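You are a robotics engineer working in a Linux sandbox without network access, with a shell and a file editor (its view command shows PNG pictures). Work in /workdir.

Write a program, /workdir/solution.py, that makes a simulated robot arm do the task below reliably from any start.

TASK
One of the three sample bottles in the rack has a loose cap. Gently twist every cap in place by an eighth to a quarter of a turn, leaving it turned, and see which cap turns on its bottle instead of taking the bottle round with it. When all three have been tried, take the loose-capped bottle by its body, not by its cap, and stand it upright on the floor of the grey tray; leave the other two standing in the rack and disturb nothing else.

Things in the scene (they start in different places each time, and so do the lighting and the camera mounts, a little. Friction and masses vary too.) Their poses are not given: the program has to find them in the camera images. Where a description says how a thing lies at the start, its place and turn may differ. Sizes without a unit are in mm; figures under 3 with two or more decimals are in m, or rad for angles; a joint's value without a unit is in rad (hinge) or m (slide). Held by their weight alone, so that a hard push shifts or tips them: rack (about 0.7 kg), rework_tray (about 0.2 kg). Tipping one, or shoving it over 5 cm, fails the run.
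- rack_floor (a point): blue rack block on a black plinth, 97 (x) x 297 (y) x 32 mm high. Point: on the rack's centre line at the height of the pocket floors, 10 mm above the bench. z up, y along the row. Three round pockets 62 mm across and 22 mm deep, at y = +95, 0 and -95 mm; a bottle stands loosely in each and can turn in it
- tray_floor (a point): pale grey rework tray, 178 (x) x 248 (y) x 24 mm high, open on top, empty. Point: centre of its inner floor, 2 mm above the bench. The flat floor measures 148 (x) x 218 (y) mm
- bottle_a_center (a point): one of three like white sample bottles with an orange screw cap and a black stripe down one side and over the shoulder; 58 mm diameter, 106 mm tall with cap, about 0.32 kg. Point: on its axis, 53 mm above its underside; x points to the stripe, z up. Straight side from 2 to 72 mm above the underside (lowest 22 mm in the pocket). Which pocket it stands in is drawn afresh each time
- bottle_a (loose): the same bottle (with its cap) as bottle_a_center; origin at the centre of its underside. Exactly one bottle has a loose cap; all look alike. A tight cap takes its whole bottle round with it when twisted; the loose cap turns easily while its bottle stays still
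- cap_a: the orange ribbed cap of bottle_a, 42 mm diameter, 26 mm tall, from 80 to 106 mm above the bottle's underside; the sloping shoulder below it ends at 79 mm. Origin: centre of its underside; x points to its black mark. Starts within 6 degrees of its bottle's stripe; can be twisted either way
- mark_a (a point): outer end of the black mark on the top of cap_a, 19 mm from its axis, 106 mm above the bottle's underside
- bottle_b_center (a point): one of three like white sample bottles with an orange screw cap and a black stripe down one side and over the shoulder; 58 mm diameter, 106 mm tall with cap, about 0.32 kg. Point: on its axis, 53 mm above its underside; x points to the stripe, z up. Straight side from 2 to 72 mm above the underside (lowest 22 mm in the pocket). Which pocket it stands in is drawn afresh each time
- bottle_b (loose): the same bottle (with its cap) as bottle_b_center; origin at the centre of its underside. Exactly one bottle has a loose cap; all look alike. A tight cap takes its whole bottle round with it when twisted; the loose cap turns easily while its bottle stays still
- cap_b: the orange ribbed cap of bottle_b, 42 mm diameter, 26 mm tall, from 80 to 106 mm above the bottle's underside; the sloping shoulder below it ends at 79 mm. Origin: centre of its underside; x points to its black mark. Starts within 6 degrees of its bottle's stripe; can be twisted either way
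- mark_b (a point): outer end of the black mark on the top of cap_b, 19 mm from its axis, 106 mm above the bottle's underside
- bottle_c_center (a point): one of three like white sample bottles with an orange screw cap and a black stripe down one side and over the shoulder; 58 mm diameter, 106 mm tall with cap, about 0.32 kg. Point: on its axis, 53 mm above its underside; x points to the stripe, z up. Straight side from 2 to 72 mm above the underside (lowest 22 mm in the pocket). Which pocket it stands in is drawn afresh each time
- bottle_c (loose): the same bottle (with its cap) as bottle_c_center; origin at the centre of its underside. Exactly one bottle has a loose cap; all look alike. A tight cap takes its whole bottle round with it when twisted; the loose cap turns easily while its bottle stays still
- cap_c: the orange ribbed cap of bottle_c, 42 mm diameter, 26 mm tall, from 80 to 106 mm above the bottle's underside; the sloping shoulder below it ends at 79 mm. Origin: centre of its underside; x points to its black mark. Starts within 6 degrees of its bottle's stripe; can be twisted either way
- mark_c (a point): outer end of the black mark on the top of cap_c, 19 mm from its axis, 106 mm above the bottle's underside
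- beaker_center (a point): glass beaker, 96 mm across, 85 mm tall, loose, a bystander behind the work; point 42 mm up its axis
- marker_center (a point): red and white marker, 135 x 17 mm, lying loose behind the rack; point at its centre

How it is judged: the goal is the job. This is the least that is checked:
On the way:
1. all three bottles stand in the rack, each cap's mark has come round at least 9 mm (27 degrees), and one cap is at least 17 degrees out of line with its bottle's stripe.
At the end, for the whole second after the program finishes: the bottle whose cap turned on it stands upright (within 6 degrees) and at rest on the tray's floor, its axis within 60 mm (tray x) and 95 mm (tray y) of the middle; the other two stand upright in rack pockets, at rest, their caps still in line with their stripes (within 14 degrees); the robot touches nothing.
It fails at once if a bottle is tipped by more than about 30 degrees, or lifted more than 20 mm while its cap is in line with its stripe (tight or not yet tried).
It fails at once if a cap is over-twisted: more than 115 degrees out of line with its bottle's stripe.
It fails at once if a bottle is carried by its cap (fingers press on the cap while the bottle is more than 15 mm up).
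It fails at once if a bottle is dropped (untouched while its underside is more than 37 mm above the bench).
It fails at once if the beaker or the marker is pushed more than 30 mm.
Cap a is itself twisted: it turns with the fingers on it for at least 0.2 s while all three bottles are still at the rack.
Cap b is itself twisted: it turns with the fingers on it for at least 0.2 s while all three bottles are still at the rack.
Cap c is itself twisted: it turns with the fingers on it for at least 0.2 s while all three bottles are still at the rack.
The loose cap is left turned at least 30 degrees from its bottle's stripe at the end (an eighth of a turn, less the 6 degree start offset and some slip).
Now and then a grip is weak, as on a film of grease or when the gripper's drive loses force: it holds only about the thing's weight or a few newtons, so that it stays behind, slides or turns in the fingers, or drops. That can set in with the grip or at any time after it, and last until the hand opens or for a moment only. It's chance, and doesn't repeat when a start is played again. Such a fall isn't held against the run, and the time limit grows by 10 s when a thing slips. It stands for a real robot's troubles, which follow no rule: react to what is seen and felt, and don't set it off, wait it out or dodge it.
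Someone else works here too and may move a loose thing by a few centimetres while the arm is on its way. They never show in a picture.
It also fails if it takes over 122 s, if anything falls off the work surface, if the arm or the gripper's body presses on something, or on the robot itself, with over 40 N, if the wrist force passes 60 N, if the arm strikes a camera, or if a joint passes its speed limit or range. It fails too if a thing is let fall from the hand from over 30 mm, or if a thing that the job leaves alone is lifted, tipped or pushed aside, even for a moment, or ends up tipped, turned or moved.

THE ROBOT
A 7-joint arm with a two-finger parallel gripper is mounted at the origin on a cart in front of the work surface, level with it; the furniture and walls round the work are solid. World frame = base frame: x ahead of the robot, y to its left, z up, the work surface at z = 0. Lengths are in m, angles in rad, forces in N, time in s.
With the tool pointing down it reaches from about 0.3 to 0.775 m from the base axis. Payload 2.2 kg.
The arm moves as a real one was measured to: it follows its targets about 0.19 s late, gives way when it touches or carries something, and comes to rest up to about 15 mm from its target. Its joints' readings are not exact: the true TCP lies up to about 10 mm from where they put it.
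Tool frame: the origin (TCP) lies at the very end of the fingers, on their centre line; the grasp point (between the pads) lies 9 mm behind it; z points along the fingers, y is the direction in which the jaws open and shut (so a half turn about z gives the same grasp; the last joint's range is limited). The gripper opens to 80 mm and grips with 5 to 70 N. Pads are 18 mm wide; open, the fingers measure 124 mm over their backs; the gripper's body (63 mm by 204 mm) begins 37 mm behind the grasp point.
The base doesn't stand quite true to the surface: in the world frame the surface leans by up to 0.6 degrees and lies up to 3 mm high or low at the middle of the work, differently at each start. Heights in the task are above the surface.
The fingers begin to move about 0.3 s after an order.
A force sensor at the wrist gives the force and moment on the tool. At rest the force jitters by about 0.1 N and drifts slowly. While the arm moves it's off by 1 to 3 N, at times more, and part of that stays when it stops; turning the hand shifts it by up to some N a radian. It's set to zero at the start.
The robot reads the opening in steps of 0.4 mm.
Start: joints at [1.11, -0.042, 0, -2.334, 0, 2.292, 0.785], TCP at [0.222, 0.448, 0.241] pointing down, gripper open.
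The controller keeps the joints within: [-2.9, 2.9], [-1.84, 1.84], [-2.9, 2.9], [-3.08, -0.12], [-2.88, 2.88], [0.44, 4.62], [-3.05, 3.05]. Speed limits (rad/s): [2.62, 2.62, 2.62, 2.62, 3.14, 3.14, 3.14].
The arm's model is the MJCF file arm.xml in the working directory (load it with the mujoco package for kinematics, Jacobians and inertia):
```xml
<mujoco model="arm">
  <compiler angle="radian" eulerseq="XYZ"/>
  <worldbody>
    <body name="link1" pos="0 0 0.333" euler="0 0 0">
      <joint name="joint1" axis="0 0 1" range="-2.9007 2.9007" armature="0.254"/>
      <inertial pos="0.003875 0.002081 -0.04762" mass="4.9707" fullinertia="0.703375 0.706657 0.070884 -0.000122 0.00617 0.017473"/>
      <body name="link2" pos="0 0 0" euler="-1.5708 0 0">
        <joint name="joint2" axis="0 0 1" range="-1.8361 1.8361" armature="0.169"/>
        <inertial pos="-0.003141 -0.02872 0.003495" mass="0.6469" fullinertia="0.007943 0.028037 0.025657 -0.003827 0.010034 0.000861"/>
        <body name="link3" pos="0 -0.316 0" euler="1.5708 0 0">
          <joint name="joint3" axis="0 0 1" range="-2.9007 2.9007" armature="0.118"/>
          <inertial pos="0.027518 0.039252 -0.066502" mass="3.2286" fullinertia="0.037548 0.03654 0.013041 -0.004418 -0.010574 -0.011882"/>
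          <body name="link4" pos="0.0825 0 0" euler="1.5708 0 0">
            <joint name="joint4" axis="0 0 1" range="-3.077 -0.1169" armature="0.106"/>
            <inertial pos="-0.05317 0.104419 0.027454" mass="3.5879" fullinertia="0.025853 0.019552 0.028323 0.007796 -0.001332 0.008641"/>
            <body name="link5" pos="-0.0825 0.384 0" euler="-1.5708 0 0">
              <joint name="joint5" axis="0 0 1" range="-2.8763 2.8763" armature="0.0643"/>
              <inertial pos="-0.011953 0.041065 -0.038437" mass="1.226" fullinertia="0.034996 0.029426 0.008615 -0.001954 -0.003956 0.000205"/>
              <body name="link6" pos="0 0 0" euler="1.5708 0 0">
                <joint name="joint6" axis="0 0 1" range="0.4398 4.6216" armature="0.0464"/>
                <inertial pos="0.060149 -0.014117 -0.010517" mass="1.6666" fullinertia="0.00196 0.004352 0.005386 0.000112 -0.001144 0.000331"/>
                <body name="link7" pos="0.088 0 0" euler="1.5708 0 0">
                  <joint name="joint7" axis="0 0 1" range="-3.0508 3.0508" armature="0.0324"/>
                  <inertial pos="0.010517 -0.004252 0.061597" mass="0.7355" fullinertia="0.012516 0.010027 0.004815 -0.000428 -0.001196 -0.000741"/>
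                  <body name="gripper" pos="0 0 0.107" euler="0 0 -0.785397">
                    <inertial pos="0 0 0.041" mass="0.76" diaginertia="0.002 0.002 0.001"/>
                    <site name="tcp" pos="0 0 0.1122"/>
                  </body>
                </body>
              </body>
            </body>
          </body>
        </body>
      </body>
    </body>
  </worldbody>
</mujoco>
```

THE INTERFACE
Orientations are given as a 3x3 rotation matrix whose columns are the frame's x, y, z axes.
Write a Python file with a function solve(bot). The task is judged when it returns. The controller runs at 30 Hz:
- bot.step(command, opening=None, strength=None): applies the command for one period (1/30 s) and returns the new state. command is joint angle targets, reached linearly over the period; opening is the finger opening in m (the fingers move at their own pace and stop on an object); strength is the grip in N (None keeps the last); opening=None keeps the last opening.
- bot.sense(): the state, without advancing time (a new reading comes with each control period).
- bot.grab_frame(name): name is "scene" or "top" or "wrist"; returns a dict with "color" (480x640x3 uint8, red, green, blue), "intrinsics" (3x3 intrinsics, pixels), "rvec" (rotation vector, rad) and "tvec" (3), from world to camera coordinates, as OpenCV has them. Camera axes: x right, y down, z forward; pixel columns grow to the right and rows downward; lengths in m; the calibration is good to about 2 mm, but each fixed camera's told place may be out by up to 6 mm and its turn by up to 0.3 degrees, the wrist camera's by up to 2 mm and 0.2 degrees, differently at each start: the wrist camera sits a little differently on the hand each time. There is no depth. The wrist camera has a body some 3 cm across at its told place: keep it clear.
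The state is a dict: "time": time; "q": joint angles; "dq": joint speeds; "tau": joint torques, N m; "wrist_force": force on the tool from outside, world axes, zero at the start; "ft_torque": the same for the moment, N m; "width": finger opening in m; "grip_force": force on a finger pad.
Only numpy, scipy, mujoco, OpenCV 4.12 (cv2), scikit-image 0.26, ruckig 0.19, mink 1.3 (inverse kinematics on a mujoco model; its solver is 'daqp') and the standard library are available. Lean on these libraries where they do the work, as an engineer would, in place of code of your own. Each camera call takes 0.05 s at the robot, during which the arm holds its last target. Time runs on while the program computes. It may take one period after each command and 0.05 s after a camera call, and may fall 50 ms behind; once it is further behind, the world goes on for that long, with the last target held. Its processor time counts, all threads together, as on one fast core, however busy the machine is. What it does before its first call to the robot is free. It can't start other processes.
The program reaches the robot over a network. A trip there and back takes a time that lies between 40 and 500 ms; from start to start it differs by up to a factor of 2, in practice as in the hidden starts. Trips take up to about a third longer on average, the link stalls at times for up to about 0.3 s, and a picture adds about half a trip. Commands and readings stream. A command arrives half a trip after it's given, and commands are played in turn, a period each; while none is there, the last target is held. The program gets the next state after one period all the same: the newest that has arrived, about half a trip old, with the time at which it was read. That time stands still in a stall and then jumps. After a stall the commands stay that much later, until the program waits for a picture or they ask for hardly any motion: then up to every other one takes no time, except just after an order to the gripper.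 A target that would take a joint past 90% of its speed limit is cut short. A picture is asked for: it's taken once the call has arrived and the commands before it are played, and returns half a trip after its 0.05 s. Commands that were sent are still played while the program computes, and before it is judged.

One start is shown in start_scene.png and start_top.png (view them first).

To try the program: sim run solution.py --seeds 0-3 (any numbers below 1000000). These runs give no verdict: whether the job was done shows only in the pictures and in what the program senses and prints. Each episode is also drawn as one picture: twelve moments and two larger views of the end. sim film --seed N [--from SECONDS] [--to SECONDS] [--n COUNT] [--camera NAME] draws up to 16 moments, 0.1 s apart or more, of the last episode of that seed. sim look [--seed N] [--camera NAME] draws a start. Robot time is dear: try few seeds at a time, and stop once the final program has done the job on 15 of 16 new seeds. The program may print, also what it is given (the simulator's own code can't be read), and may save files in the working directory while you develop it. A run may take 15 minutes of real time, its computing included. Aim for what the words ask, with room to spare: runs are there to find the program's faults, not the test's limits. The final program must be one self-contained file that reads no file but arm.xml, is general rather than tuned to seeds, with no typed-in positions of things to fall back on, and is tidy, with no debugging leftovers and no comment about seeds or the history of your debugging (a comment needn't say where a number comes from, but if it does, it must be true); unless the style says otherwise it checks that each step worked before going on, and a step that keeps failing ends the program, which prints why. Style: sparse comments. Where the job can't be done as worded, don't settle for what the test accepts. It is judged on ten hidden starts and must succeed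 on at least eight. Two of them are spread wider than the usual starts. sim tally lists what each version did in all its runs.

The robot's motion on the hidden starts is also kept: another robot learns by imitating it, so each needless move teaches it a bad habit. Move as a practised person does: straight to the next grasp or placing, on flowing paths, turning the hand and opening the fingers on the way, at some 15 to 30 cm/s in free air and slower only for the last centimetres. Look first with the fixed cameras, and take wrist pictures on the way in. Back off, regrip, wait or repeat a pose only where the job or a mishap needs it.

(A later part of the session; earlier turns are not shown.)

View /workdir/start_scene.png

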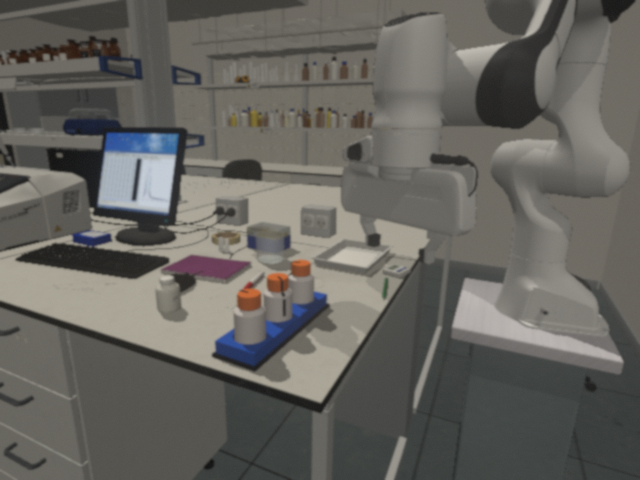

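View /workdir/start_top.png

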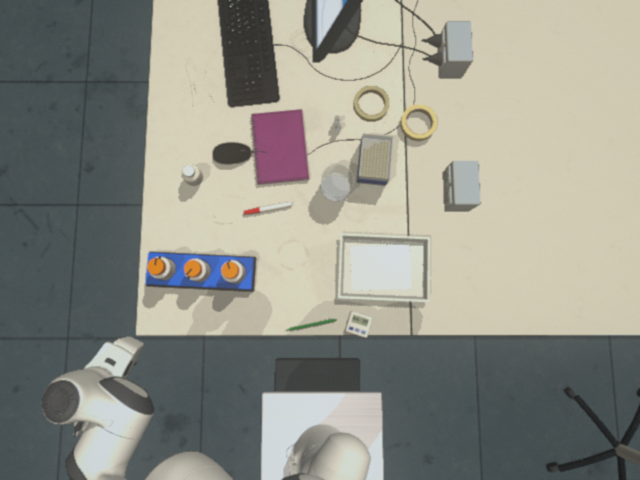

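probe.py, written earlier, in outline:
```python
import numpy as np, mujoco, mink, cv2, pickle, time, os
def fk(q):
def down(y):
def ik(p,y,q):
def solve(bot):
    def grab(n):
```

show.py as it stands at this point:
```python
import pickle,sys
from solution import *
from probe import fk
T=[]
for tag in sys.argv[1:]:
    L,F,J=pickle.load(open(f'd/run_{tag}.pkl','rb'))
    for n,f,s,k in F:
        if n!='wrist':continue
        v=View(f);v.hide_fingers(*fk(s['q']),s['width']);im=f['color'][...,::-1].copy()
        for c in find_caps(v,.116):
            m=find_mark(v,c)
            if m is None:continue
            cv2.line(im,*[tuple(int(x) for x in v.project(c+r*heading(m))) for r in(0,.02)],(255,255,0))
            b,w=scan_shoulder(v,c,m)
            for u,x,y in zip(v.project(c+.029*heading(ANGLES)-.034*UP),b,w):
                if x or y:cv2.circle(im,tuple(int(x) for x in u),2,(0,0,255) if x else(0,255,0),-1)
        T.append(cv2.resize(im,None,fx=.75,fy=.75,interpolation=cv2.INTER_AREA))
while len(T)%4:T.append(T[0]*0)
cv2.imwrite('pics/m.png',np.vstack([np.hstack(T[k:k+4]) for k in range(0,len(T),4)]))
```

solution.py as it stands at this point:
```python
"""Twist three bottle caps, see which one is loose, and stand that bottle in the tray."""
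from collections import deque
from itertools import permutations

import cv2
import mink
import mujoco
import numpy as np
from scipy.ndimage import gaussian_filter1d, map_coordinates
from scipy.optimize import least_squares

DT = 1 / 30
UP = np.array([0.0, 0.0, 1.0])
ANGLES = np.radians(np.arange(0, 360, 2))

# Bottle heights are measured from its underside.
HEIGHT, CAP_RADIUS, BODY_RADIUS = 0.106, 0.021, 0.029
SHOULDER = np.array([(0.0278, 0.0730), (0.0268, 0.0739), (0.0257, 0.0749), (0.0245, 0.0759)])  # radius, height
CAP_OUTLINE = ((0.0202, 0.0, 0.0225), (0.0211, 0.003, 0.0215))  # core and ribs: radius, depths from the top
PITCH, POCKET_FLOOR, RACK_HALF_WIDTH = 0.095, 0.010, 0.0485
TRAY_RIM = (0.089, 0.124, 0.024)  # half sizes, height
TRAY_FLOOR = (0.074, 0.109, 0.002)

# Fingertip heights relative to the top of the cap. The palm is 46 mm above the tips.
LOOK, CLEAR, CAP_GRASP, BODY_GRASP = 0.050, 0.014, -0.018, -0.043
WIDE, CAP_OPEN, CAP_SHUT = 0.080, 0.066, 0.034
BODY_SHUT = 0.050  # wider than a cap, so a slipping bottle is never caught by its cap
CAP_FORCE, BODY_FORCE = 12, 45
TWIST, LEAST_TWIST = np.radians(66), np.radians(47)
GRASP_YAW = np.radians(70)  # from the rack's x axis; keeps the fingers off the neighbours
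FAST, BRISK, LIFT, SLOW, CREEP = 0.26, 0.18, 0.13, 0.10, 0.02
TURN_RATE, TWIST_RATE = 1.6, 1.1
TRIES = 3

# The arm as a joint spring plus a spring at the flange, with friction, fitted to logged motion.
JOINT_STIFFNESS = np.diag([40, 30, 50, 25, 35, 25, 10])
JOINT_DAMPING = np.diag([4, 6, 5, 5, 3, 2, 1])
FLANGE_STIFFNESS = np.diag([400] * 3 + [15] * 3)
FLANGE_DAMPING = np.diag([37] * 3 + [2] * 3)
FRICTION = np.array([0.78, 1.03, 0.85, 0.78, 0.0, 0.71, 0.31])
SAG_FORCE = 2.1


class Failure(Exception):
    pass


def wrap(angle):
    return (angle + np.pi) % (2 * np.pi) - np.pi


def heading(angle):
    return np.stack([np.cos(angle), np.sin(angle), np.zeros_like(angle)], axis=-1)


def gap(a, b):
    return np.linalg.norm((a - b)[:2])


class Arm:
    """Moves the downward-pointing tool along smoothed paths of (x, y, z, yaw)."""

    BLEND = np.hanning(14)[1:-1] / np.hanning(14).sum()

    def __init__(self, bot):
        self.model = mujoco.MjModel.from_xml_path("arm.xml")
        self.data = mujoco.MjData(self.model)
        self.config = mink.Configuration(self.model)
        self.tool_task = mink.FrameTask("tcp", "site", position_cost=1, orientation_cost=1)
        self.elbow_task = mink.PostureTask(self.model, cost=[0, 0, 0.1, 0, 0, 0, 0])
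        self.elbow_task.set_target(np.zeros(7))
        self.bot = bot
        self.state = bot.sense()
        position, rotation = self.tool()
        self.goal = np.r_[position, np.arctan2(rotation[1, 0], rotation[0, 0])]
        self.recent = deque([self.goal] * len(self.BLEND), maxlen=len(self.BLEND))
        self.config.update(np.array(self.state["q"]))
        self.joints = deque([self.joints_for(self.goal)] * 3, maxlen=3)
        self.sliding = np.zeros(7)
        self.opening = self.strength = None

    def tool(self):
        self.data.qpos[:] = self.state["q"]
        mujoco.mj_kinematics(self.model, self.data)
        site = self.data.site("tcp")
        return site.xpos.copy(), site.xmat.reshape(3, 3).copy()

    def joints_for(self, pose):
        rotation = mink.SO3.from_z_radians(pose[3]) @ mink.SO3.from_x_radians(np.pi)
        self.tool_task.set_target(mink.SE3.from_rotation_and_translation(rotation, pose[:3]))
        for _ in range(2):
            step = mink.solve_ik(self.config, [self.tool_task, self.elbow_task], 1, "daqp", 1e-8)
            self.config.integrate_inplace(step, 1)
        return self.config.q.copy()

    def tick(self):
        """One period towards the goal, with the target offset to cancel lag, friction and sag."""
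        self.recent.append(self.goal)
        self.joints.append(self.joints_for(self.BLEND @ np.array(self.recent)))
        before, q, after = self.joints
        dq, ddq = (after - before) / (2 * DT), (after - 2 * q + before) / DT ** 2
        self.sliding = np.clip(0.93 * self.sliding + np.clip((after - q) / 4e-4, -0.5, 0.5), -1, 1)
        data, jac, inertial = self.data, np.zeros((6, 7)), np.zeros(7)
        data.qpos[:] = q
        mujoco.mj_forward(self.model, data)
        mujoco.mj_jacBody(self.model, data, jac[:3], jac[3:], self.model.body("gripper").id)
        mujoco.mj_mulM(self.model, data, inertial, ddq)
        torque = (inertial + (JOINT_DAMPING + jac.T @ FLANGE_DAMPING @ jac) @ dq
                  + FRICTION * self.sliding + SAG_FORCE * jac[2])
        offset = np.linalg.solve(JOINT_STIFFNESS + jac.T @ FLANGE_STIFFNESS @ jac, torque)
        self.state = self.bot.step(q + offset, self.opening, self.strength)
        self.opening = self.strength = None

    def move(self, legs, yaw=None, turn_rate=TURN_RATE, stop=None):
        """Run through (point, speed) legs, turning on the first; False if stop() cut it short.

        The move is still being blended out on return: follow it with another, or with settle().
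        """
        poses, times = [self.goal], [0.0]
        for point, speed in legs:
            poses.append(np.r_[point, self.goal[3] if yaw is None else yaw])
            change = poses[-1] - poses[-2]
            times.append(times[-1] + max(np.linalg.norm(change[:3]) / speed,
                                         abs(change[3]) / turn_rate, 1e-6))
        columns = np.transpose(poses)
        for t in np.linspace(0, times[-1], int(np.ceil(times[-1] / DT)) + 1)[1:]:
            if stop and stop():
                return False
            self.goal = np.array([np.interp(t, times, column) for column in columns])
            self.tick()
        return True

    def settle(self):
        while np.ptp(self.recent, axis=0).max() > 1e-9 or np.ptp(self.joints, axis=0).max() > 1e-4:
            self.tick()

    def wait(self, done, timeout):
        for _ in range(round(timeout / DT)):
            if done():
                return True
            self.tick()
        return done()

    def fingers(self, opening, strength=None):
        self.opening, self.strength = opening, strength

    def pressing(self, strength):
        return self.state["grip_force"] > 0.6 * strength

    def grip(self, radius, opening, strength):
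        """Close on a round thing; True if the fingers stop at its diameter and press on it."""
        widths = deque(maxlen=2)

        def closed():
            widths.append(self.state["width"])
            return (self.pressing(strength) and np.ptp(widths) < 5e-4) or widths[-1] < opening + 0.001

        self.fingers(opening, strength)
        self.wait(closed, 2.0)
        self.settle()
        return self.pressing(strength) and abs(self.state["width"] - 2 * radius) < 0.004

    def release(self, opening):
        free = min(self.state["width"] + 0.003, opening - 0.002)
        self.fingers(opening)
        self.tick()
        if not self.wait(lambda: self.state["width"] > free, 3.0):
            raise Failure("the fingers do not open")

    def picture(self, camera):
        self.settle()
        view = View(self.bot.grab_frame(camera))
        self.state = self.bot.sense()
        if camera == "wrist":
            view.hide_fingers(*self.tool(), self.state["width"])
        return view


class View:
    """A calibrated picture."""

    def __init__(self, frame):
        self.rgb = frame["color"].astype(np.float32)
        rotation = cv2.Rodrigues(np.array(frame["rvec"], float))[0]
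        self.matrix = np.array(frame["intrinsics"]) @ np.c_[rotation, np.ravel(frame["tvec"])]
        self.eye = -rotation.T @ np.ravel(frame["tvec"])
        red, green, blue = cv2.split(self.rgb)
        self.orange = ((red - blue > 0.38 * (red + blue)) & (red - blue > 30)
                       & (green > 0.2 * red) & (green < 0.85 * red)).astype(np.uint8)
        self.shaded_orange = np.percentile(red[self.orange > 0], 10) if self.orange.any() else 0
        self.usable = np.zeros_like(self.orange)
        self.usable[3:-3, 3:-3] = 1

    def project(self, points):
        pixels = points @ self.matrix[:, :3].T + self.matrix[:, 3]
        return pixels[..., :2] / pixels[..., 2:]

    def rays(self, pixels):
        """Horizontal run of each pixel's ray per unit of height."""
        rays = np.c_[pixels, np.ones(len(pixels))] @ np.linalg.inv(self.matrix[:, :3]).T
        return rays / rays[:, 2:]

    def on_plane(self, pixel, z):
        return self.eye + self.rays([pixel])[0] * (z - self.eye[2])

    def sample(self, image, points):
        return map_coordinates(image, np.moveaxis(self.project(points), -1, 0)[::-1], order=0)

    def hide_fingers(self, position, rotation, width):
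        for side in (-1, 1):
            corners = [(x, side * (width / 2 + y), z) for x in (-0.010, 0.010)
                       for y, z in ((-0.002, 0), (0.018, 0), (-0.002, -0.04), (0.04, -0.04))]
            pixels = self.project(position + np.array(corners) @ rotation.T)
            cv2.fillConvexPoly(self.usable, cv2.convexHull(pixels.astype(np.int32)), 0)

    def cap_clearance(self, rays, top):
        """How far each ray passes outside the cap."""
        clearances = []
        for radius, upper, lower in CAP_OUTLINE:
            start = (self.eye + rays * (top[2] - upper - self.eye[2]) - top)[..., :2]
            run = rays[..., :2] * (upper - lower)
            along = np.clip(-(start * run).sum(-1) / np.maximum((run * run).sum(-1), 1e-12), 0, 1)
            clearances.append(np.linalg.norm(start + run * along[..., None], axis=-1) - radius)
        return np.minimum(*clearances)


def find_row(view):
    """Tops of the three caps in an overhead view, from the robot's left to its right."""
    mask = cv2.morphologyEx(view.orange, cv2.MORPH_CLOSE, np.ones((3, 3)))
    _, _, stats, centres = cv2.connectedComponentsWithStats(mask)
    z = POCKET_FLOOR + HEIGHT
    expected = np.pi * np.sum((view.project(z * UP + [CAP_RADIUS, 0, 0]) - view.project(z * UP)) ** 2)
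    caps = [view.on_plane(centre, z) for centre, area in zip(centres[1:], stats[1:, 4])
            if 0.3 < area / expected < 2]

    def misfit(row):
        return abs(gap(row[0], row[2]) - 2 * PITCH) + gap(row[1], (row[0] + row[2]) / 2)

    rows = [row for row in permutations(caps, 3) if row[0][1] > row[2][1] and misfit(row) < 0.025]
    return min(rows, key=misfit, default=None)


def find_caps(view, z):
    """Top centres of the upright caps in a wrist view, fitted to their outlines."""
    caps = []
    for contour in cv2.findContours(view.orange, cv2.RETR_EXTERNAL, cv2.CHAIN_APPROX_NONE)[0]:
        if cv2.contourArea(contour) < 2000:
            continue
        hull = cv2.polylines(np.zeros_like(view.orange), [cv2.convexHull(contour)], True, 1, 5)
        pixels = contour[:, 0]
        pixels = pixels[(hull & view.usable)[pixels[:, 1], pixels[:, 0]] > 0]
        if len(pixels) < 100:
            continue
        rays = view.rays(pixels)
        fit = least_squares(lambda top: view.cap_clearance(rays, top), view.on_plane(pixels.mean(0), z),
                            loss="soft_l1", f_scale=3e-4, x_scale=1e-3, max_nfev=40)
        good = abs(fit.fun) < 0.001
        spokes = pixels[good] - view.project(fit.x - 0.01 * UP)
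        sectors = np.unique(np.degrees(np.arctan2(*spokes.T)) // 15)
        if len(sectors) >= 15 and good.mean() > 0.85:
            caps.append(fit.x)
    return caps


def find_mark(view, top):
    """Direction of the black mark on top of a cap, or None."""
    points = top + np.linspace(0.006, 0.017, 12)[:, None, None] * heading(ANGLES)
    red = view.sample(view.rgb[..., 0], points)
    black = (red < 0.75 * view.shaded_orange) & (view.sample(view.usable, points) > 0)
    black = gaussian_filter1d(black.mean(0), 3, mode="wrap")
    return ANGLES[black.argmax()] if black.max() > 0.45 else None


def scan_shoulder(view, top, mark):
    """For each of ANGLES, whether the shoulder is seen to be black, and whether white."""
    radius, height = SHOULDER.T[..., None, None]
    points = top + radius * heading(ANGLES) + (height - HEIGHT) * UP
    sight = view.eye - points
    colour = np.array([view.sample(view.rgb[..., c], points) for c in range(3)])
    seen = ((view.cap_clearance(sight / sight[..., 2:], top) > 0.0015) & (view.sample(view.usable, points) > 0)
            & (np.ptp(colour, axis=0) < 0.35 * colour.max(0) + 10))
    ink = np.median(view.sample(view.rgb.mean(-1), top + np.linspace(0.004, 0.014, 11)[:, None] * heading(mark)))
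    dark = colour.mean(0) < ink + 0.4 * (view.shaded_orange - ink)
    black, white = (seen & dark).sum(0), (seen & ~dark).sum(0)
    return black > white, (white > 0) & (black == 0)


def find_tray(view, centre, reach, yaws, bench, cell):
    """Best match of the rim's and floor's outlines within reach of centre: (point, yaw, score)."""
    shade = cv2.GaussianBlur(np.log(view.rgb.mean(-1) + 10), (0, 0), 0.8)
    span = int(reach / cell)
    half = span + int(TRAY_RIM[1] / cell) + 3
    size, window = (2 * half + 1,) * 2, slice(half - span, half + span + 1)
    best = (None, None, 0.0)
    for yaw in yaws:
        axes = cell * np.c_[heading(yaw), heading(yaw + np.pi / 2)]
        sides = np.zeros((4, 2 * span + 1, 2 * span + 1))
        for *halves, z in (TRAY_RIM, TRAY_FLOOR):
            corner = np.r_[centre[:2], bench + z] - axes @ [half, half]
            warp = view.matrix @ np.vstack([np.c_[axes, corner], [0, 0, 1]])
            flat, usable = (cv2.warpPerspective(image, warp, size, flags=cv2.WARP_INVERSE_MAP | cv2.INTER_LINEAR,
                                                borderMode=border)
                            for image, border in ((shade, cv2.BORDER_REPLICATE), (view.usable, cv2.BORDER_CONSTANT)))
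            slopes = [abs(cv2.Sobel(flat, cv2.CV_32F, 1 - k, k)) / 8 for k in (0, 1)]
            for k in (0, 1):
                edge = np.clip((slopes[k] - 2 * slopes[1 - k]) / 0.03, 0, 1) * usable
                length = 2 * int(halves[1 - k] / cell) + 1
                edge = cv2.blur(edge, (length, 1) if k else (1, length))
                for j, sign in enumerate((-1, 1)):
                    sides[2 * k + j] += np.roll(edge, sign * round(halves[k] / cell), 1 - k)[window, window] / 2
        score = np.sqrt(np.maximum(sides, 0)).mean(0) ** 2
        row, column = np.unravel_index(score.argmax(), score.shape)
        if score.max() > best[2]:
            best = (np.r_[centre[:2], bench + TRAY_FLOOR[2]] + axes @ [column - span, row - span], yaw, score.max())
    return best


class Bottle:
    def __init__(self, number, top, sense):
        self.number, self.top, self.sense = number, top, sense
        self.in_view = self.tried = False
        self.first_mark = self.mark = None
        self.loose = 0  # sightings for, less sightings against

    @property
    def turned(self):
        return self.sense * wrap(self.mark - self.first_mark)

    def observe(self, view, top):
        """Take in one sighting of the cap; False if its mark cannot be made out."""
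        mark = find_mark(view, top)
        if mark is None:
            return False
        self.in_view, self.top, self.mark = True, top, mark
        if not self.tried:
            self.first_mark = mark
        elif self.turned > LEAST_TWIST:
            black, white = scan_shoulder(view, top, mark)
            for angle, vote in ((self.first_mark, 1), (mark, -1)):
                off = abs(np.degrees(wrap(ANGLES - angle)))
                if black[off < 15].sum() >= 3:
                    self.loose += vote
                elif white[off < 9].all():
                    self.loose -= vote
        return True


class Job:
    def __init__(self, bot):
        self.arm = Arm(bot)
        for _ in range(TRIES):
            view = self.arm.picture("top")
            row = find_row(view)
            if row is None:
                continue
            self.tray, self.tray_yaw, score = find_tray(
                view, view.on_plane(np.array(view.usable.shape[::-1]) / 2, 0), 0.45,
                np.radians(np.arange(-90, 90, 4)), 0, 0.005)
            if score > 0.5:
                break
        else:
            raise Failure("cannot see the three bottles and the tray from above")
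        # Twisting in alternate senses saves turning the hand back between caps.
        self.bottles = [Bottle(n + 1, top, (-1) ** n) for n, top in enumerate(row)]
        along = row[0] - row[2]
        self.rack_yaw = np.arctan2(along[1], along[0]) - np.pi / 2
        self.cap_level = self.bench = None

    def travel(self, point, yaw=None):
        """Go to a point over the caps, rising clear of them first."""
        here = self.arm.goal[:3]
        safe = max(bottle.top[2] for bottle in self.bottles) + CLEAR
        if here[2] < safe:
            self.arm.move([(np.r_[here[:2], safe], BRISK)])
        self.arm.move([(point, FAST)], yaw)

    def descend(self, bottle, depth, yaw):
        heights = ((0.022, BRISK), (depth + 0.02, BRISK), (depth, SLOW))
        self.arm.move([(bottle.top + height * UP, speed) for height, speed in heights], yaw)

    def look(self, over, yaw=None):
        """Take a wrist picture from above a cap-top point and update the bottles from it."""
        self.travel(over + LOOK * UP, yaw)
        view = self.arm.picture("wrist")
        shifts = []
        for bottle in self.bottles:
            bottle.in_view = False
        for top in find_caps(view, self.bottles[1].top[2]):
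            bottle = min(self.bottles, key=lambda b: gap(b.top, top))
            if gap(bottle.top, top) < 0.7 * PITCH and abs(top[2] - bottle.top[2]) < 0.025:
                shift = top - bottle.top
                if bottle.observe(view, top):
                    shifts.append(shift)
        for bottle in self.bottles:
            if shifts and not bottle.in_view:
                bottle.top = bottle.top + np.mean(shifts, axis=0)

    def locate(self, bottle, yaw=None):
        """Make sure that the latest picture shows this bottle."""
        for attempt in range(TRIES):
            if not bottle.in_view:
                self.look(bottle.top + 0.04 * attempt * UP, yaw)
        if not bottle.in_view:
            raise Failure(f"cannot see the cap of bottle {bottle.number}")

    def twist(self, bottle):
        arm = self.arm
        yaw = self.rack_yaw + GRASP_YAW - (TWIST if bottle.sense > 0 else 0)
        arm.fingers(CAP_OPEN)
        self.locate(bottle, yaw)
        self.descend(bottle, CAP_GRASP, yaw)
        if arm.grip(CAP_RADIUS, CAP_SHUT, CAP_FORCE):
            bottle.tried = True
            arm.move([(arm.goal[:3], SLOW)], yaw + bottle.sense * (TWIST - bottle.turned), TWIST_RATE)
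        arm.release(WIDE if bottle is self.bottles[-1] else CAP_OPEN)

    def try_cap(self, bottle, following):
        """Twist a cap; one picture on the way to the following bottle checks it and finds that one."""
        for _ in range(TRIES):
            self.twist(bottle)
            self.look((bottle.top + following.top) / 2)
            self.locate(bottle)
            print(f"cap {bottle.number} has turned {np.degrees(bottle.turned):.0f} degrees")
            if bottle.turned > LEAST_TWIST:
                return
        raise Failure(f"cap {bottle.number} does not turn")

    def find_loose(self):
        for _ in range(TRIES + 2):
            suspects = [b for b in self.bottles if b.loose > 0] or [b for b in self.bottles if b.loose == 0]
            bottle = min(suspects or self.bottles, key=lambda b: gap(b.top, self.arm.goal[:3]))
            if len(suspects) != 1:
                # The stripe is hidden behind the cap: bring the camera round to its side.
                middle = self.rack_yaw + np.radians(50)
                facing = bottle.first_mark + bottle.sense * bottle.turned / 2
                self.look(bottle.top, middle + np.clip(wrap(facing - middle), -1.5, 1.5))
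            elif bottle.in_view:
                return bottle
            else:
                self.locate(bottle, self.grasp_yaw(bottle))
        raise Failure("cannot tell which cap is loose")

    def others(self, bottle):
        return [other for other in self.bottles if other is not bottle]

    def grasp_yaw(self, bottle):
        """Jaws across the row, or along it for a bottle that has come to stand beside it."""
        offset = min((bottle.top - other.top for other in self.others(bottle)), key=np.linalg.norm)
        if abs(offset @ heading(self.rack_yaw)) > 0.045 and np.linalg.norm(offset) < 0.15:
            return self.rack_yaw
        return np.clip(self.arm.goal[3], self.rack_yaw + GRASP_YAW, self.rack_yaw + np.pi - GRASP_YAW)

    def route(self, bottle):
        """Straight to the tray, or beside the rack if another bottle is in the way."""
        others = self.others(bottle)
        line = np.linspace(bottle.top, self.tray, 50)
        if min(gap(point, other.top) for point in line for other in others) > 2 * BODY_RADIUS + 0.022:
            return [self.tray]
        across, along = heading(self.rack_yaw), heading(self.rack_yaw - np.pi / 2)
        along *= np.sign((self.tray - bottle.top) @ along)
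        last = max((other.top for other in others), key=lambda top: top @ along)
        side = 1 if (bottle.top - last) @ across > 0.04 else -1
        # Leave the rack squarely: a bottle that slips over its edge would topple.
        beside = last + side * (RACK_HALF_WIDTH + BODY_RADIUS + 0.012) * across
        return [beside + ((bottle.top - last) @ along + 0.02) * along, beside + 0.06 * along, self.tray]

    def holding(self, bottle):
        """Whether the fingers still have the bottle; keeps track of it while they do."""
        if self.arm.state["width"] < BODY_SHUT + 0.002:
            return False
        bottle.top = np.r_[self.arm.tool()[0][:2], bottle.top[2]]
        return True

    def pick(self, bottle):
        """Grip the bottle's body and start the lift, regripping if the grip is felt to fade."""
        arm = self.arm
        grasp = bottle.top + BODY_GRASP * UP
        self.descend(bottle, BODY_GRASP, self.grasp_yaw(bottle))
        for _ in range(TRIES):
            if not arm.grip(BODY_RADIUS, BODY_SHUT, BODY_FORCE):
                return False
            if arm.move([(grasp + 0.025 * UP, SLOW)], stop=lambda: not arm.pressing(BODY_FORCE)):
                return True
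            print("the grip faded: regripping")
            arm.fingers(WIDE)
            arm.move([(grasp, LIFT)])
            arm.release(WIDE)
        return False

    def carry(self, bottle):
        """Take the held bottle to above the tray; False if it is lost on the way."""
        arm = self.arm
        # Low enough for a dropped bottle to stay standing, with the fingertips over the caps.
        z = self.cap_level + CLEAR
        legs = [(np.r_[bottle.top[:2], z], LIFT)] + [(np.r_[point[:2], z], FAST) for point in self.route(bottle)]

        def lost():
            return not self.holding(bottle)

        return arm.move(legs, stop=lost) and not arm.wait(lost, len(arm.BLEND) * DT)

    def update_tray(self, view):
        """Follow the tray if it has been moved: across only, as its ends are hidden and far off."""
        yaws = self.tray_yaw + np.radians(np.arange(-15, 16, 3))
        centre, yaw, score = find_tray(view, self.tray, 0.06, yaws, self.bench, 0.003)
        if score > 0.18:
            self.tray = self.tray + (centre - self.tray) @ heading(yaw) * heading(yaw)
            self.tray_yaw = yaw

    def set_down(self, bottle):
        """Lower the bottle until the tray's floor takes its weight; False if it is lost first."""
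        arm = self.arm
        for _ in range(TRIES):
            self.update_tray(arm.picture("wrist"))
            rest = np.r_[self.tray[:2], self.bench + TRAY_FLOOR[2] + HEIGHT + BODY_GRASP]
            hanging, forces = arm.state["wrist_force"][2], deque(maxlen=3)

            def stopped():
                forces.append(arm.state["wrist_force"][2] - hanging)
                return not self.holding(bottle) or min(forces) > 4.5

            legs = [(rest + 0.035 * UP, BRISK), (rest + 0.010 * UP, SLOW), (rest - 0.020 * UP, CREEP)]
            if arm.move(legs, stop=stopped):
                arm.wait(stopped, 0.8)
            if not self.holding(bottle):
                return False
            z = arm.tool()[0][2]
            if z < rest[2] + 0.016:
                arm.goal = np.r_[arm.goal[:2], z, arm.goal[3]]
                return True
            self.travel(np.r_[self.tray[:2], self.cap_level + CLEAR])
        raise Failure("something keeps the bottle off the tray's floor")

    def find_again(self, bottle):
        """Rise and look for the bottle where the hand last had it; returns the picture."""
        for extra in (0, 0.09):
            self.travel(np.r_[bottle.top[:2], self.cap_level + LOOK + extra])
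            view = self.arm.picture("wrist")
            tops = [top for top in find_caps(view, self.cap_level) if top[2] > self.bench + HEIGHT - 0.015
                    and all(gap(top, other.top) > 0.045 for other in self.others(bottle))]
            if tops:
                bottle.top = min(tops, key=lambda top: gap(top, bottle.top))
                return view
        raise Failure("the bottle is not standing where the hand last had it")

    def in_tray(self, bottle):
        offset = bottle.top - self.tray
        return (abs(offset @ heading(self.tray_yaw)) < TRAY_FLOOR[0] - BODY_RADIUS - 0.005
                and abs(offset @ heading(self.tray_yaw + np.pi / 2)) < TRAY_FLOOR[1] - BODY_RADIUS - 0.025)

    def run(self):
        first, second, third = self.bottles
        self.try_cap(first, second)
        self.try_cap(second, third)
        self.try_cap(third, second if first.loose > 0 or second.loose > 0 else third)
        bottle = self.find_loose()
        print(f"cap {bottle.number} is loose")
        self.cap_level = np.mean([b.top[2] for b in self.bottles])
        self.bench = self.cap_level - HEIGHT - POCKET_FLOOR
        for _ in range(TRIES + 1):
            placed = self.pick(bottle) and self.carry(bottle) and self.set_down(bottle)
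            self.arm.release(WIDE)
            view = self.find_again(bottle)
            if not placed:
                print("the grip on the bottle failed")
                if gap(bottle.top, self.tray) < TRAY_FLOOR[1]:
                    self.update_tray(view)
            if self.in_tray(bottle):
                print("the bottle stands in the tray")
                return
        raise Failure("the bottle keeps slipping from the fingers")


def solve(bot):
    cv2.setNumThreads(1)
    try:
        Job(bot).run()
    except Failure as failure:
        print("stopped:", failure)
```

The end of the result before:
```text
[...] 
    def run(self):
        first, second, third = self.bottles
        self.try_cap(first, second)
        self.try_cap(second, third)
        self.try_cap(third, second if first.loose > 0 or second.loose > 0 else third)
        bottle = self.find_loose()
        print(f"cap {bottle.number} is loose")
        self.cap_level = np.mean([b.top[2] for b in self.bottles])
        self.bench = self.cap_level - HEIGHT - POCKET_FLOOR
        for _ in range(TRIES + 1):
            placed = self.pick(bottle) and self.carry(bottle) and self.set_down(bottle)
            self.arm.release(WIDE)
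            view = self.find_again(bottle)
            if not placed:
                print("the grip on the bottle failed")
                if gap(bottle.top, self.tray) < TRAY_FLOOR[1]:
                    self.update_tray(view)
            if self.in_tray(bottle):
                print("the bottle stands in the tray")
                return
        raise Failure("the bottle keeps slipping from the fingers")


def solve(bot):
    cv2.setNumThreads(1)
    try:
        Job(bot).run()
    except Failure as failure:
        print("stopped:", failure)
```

```bash
cd /workdir; cat > an10.py <<'E'
import pickle,glob
import solution as S
from solution import *
from probe import fk
np.set_printoptions(precision=2,suppress=True,linewidth=200)
V=[]
for fn in sorted(glob.glob('d/run_*')):
    L,F,J=pickle.load(open(fn,'rb'));W=[];mk=[];wh=[];bl=[];pk=[]
    for n,f,s,k in F:
        if n!='wrist' or .053<s['width']<.06:continue
        v=View(f);v.hide_fingers(*fk(s['q']),s['width']);W.append(v)
        for top in find_caps(v,.116):
            m=find_mark(v,top)
            if m is None:print('nomark',fn,k);continue
            P=top+np.linspace(.006,.014,9)[:,None]*heading(m)
            if v.sample(v.usable,P).min()>0:mk.append(np.median(v.sample(v.rgb[...,0],P))/v.shaded_orange)
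            ink=np.median(v.sample(v.rgb.mean(-1),top+np.linspace(.004,.014,11)[:,None]*heading(m)))
            b,w=scan_shoulder(v,top,m);val=(v.sample(v.rgb.mean(-1),top+.0268*heading(ANGLES)-.0321*UP)-ink)/(v.shaded_orange-ink)
            if w.sum()>20:wh.append(np.percentile(val[w],5))
            if b.sum()>4:bl.append(np.median(val[b]))
            pk.append(int(b.sum()))
    print(fn,'mark',round(max(mk),2),'white min',round(min(wh),2),'black max',round(max(bl or [0]),2),pk);V.append(W[:4])
for out in [S.CAP_OUTLINE,((.0204,0,.0225),(.0212,.003,.0215)),((.0204,0,.024),(.0212,.003,.022)),((.0202,0,.024),(.0212,.003,.023)),((.0202,0,.025),(.0211,.003,.023))]:
    S.CAP_OUTLINE=out;D=[]
    for W in V:
        C=[sorted(find_caps(v,.116),key=lambda c:-c[1]) for v in W[:4]]
        if [len(c) for c in C[:3]]==[1,2,2]:D.append(np.r_[C[0][0]-C[1][0],C[1][1]-C[2][0],C[2][1]-C[3][-1],C[0][0][2]]*1e3)
    print(out,len(D),np.mean(D,0),np.std(D,0))
E
python an10.py
```

```text
d/run_1431.pkl mark 0.36 white min 1.33 black max 0.07 [6, 0, 6, 7, 0, 6, 7, 6]
nomark d/run_16133.pkl 425
d/run_16133.pkl mark 0.11 white min 1.1 black max 0.09 [0, 6, 0, 6, 7, 0, 0]
d/run_1638.pkl mark 0.21 white min 1.39 black max 0.0 [0, 6, 0, 6, 6, 7, 7]
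d/run_17773.pkl mark 0.22 white min 0.71 black max 0.24 [6, 1, 7, 0, 6, 0, 7, 6, 7, 7]
d/run_25892.pkl mark 0.46 white min 0.91 black max -0.01 [7, 0, 6, 0, 7, 0, 6, 0, 6, 0]
d/run_26531.pkl mark 0.46 white min 0.82 black max 0.28 [6, 7, 7, 7, 7, 7, 7, 7, 7]
d/run_28066.pkl mark 0.53 white min 0.87 black max 0.07 [0, 8, 1, 0, 6, 0, 6, 7]
nomark d/run_29098.pkl 433
d/run_29098.pkl mark 0.36 white min 1.69 black max 0.09 [0, 4, 0, 7, 0, 7, 7, 0, 5, 5, 6]
d/run_30147.pkl mark 0.6 white min 1.21 black max 0.13 [0, 0, 0, 7, 7, 8, 7, 7]
d/run_32337.pkl mark 0.72 white min 1.08 black max 0.02 [0, 0, 0, 6, 0, 7, 0, 0]
d/run_38307.pkl mark 0.28 white min 0.46 black max 0.03 [6, 2, 7, 0, 0, 0, 1, 0]
d/run_4939.pkl mark 0.23 white min 1.11 black max 0.08 [6, 0, 6, 7, 7, 8, 0, 0]
((0.0202, 0.0, 0.0225), (0.0211, 0.003, 0.0215)) 12 [  2.58   1.8    1.31   0.59   0.99   2.03   1.96   1.07   0.57 120.79] [0.59 0.61 0.29 0.54 0.65 0.3  0.81 0.64 0.73 2.26]
((0.0204, 0, 0.0225), (0.0212, 0.003, 0.0215)) 12 [  2.27   1.83   1.34   0.88   0.25   2.1    1.62   1.17   0.58 119.93] [0.61 0.61 0.3  0.55 0.65 0.31 0.82 0.54 0.76 2.27]
((0.0204, 0, 0.024), (0.0212, 0.003, 0.022)) 12 [  2.1    1.79   1.16   0.93  -0.87   1.44   1.25   1.21   0.43 119.69] [0.62 0.62 0.29 0.63 0.65 0.32 0.8  0.37 0.51 2.27]
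((0.0202, 0, 0.024), (0.0212, 0.003, 0.023)) 12 [  1.88   1.76   0.89   1.17  -1.22   1.47   1.     1.26   0.36 119.69] [0.64 0.63 0.29 0.66 0.64 0.34 0.81 0.35 0.55 2.25]
((0.0202, 0, 0.025), (0.0211, 0.003, 0.023)) 12 [  2.06   1.68   0.75   0.91  -1.21   1.07   1.13   1.21   0.32 120.06] [0.62 0.62 0.27 0.66 0.66 0.34 0.8  0.39 0.4  2.24]
```

```bash
cd /workdir; python - <<'E'
s=open('solution.py').read()
def rep(a,b):
    global s
    assert a in s,a
    s=s.replace(a,b)
rep('((0.0202, 0.0, 0.0225), (0.0211, 0.003, 0.0215))','((0.0203, 0.0, 0.0235), (0.0212, 0.003, 0.022))')
rep('-0.018, -0.043','-0.018, -0.042')
rep('''    red = view.sample(view.rgb[..., 0], points)
    black = (red < 0.75 * view.shaded_orange) &''','''    redness = view.sample(view.rgb[..., 0] - view.rgb[..., 2], points)
    black = (redness < 0.5 * view.shaded_orange) &''')
rep('''    dark = colour.mean(0) < ink + 0.4 * (view.shaded_orange - ink)
    black, white = (seen & dark).sum(0), (seen & ~dark).sum(0)
    return black > white, (white > 0) & (black == 0)
''','''    grey = colour.mean(0)
    dark = grey < ink + 0.4 * (view.shaded_orange - ink)
    # A narrow dip may be the stripe under glare, so it does not count as white.
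    dip = grey < 0.6 * np.minimum(np.roll(grey, 8, axis=1), np.roll(grey, -8, axis=1))
    black, white = (seen & dark).sum(0), (seen & ~dark & ~dip).sum(0)
    return 2 * black > seen.sum(0), (white > 0) & (white == seen.sum(0))
''')
open('solution.py','w').write(s)
E
sed -i 's/np.median(v.sample(v.rgb\[...,0\],P))/np.median(v.sample(v.rgb[...,0]-v.rgb[...,2],P))/; /^for out in/,$d' an10.py; cat >> an10.py <<'E'
for fn in sorted(glob.glob('d/run_*')):
    L,F,J=pickle.load(open(fn,'rb'))
    n,f,s,k=F[-1];v=View(f);p,R=fk(s['q']);v.hide_fingers(p,R,s['width']);C=find_caps(v,.11)
    held=[x[2] for x in L if .055<x[2]['width']<.058 and x[2]['grip_force']>30][-1];p0,R0=fk(held['q'])
    if C and gap(C[0],p0)<.01:print(fn,R0.T@(C[0]-p0)*1e3,np.percentile((v.rgb[...,0]-v.rgb[...,2])[v.orange>0],2)/v.shaded_orange)
E
python an10.py
```

```text
d/run_1431.pkl mark 0.02 white min 1.34 black max 0.12 [7, 0, 6, 7, 0, 7, 7, 6]
nomark d/run_16133.pkl 425
d/run_16133.pkl mark 0.05 white min 1.1 black max 0.01 [0, 6, 0, 6, 7, 0, 0]
d/run_1638.pkl mark 0.01 white min 1.42 black max 0.05 [0, 7, 0, 7, 7, 7, 7]
d/run_17773.pkl mark 0.0 white min 0.65 black max 0.25 [6, 6, 7, 0, 7, 0, 7, 6, 7, 7]
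d/run_25892.pkl mark 0.06 white min 0.91 black max 0.06 [6, 0, 6, 0, 7, 0, 6, 0, 6, 0]
d/run_26531.pkl mark 0.23 white min 0.83 black max 0.29 [6, 7, 6, 7, 7, 7, 7, 7, 7]
d/run_28066.pkl mark 0.02 white min 0.88 black max 0.1 [0, 8, 0, 0, 6, 0, 6, 7]
nomark d/run_29098.pkl 433
d/run_29098.pkl mark 0.02 white min 1.73 black max 0.06 [0, 4, 0, 7, 0, 7, 7, 0, 6, 7, 6]
d/run_30147.pkl mark 0.17 white min 1.2 black max 0.13 [0, 0, 0, 6, 7, 7, 7, 7]
d/run_32337.pkl mark 0.35 white min 1.08 black max 0.0 [0, 0, 0, 7, 0, 7, 0, 0]
d/run_38307.pkl mark 0.01 white min 0.44 black max 0.01 [7, 2, 6, 0, 0, 0, 3, 0]
d/run_4939.pkl mark 0.0 white min 1.11 black max 0.11 [6, 0, 6, 7, 7, 8, 0, 0]
d/run_1431.pkl [ -1.75  -0.79 -41.14] 0.7826087
d/run_16133.pkl [ -0.41  -2.14 -40.66] 0.78688526
d/run_1638.pkl [ -0.88  -1.25 -41.46] 0.7586207
d/run_17773.pkl [ -0.41  -0.41 -41.19] 0.54651165
d/run_25892.pkl [ -0.82  -2.09 -41.51] 0.74603176
d/run_28066.pkl [ -0.3   -1.78 -41.83] 0.76623374
d/run_30147.pkl [ -1.29  -0.88 -40.64] 0.66
d/run_32337.pkl [ -0.55  -0.39 -40.44] 0.5423729
d/run_38307.pkl [ -1.27  -0.71 -40.67] 0.65789473
```

```bash
cd /workdir; python - <<'E'
s=open('solution.py').read()
def rep(a,b):
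    global s
    assert a in s,a
    s=s.replace(a,b)
rep('redness < 0.5 *','redness < 0.45 *')
rep('''        view = View(self.bot.grab_frame(camera))
        self.state = self.bot.sense()
        if camera == "wrist":
            view.hide_fingers(*self.tool(), self.state["width"])
        return view
''','''        frame = self.bot.grab_frame(camera)
        self.state = self.bot.sense()
        if camera != "wrist":
            return View(frame)
        position, rotation = self.tool()
        view = View(frame, rotation @ CAMERA_TRIM)
        view.hide_fingers(position, rotation, self.state["width"])
        return view
''')
rep('''    def __init__(self, frame):''','''    def __init__(self, frame, trim=0):''')
rep('''        self.matrix = np.array(frame["intrinsics"]) @ np.c_[rotation, np.ravel(frame["tvec"])]
        self.eye = -rotation.T @ np.ravel(frame["tvec"])
''','''        self.eye = trim - rotation.T @ np.ravel(frame["tvec"])
        self.matrix = np.array(frame["intrinsics"]) @ np.c_[rotation, -rotation @ self.eye]
''')
rep('TRIES = 3\n','CAMERA_TRIM = np.array([0.0008, 0.0012, 0])  # mean error of the wrist camera\'s told place, tool frame\nTRIES = 3\n')
open('solution.py','w').write(s)
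E
python show.py 38307 17773
```

View /workdir/pics/m.png

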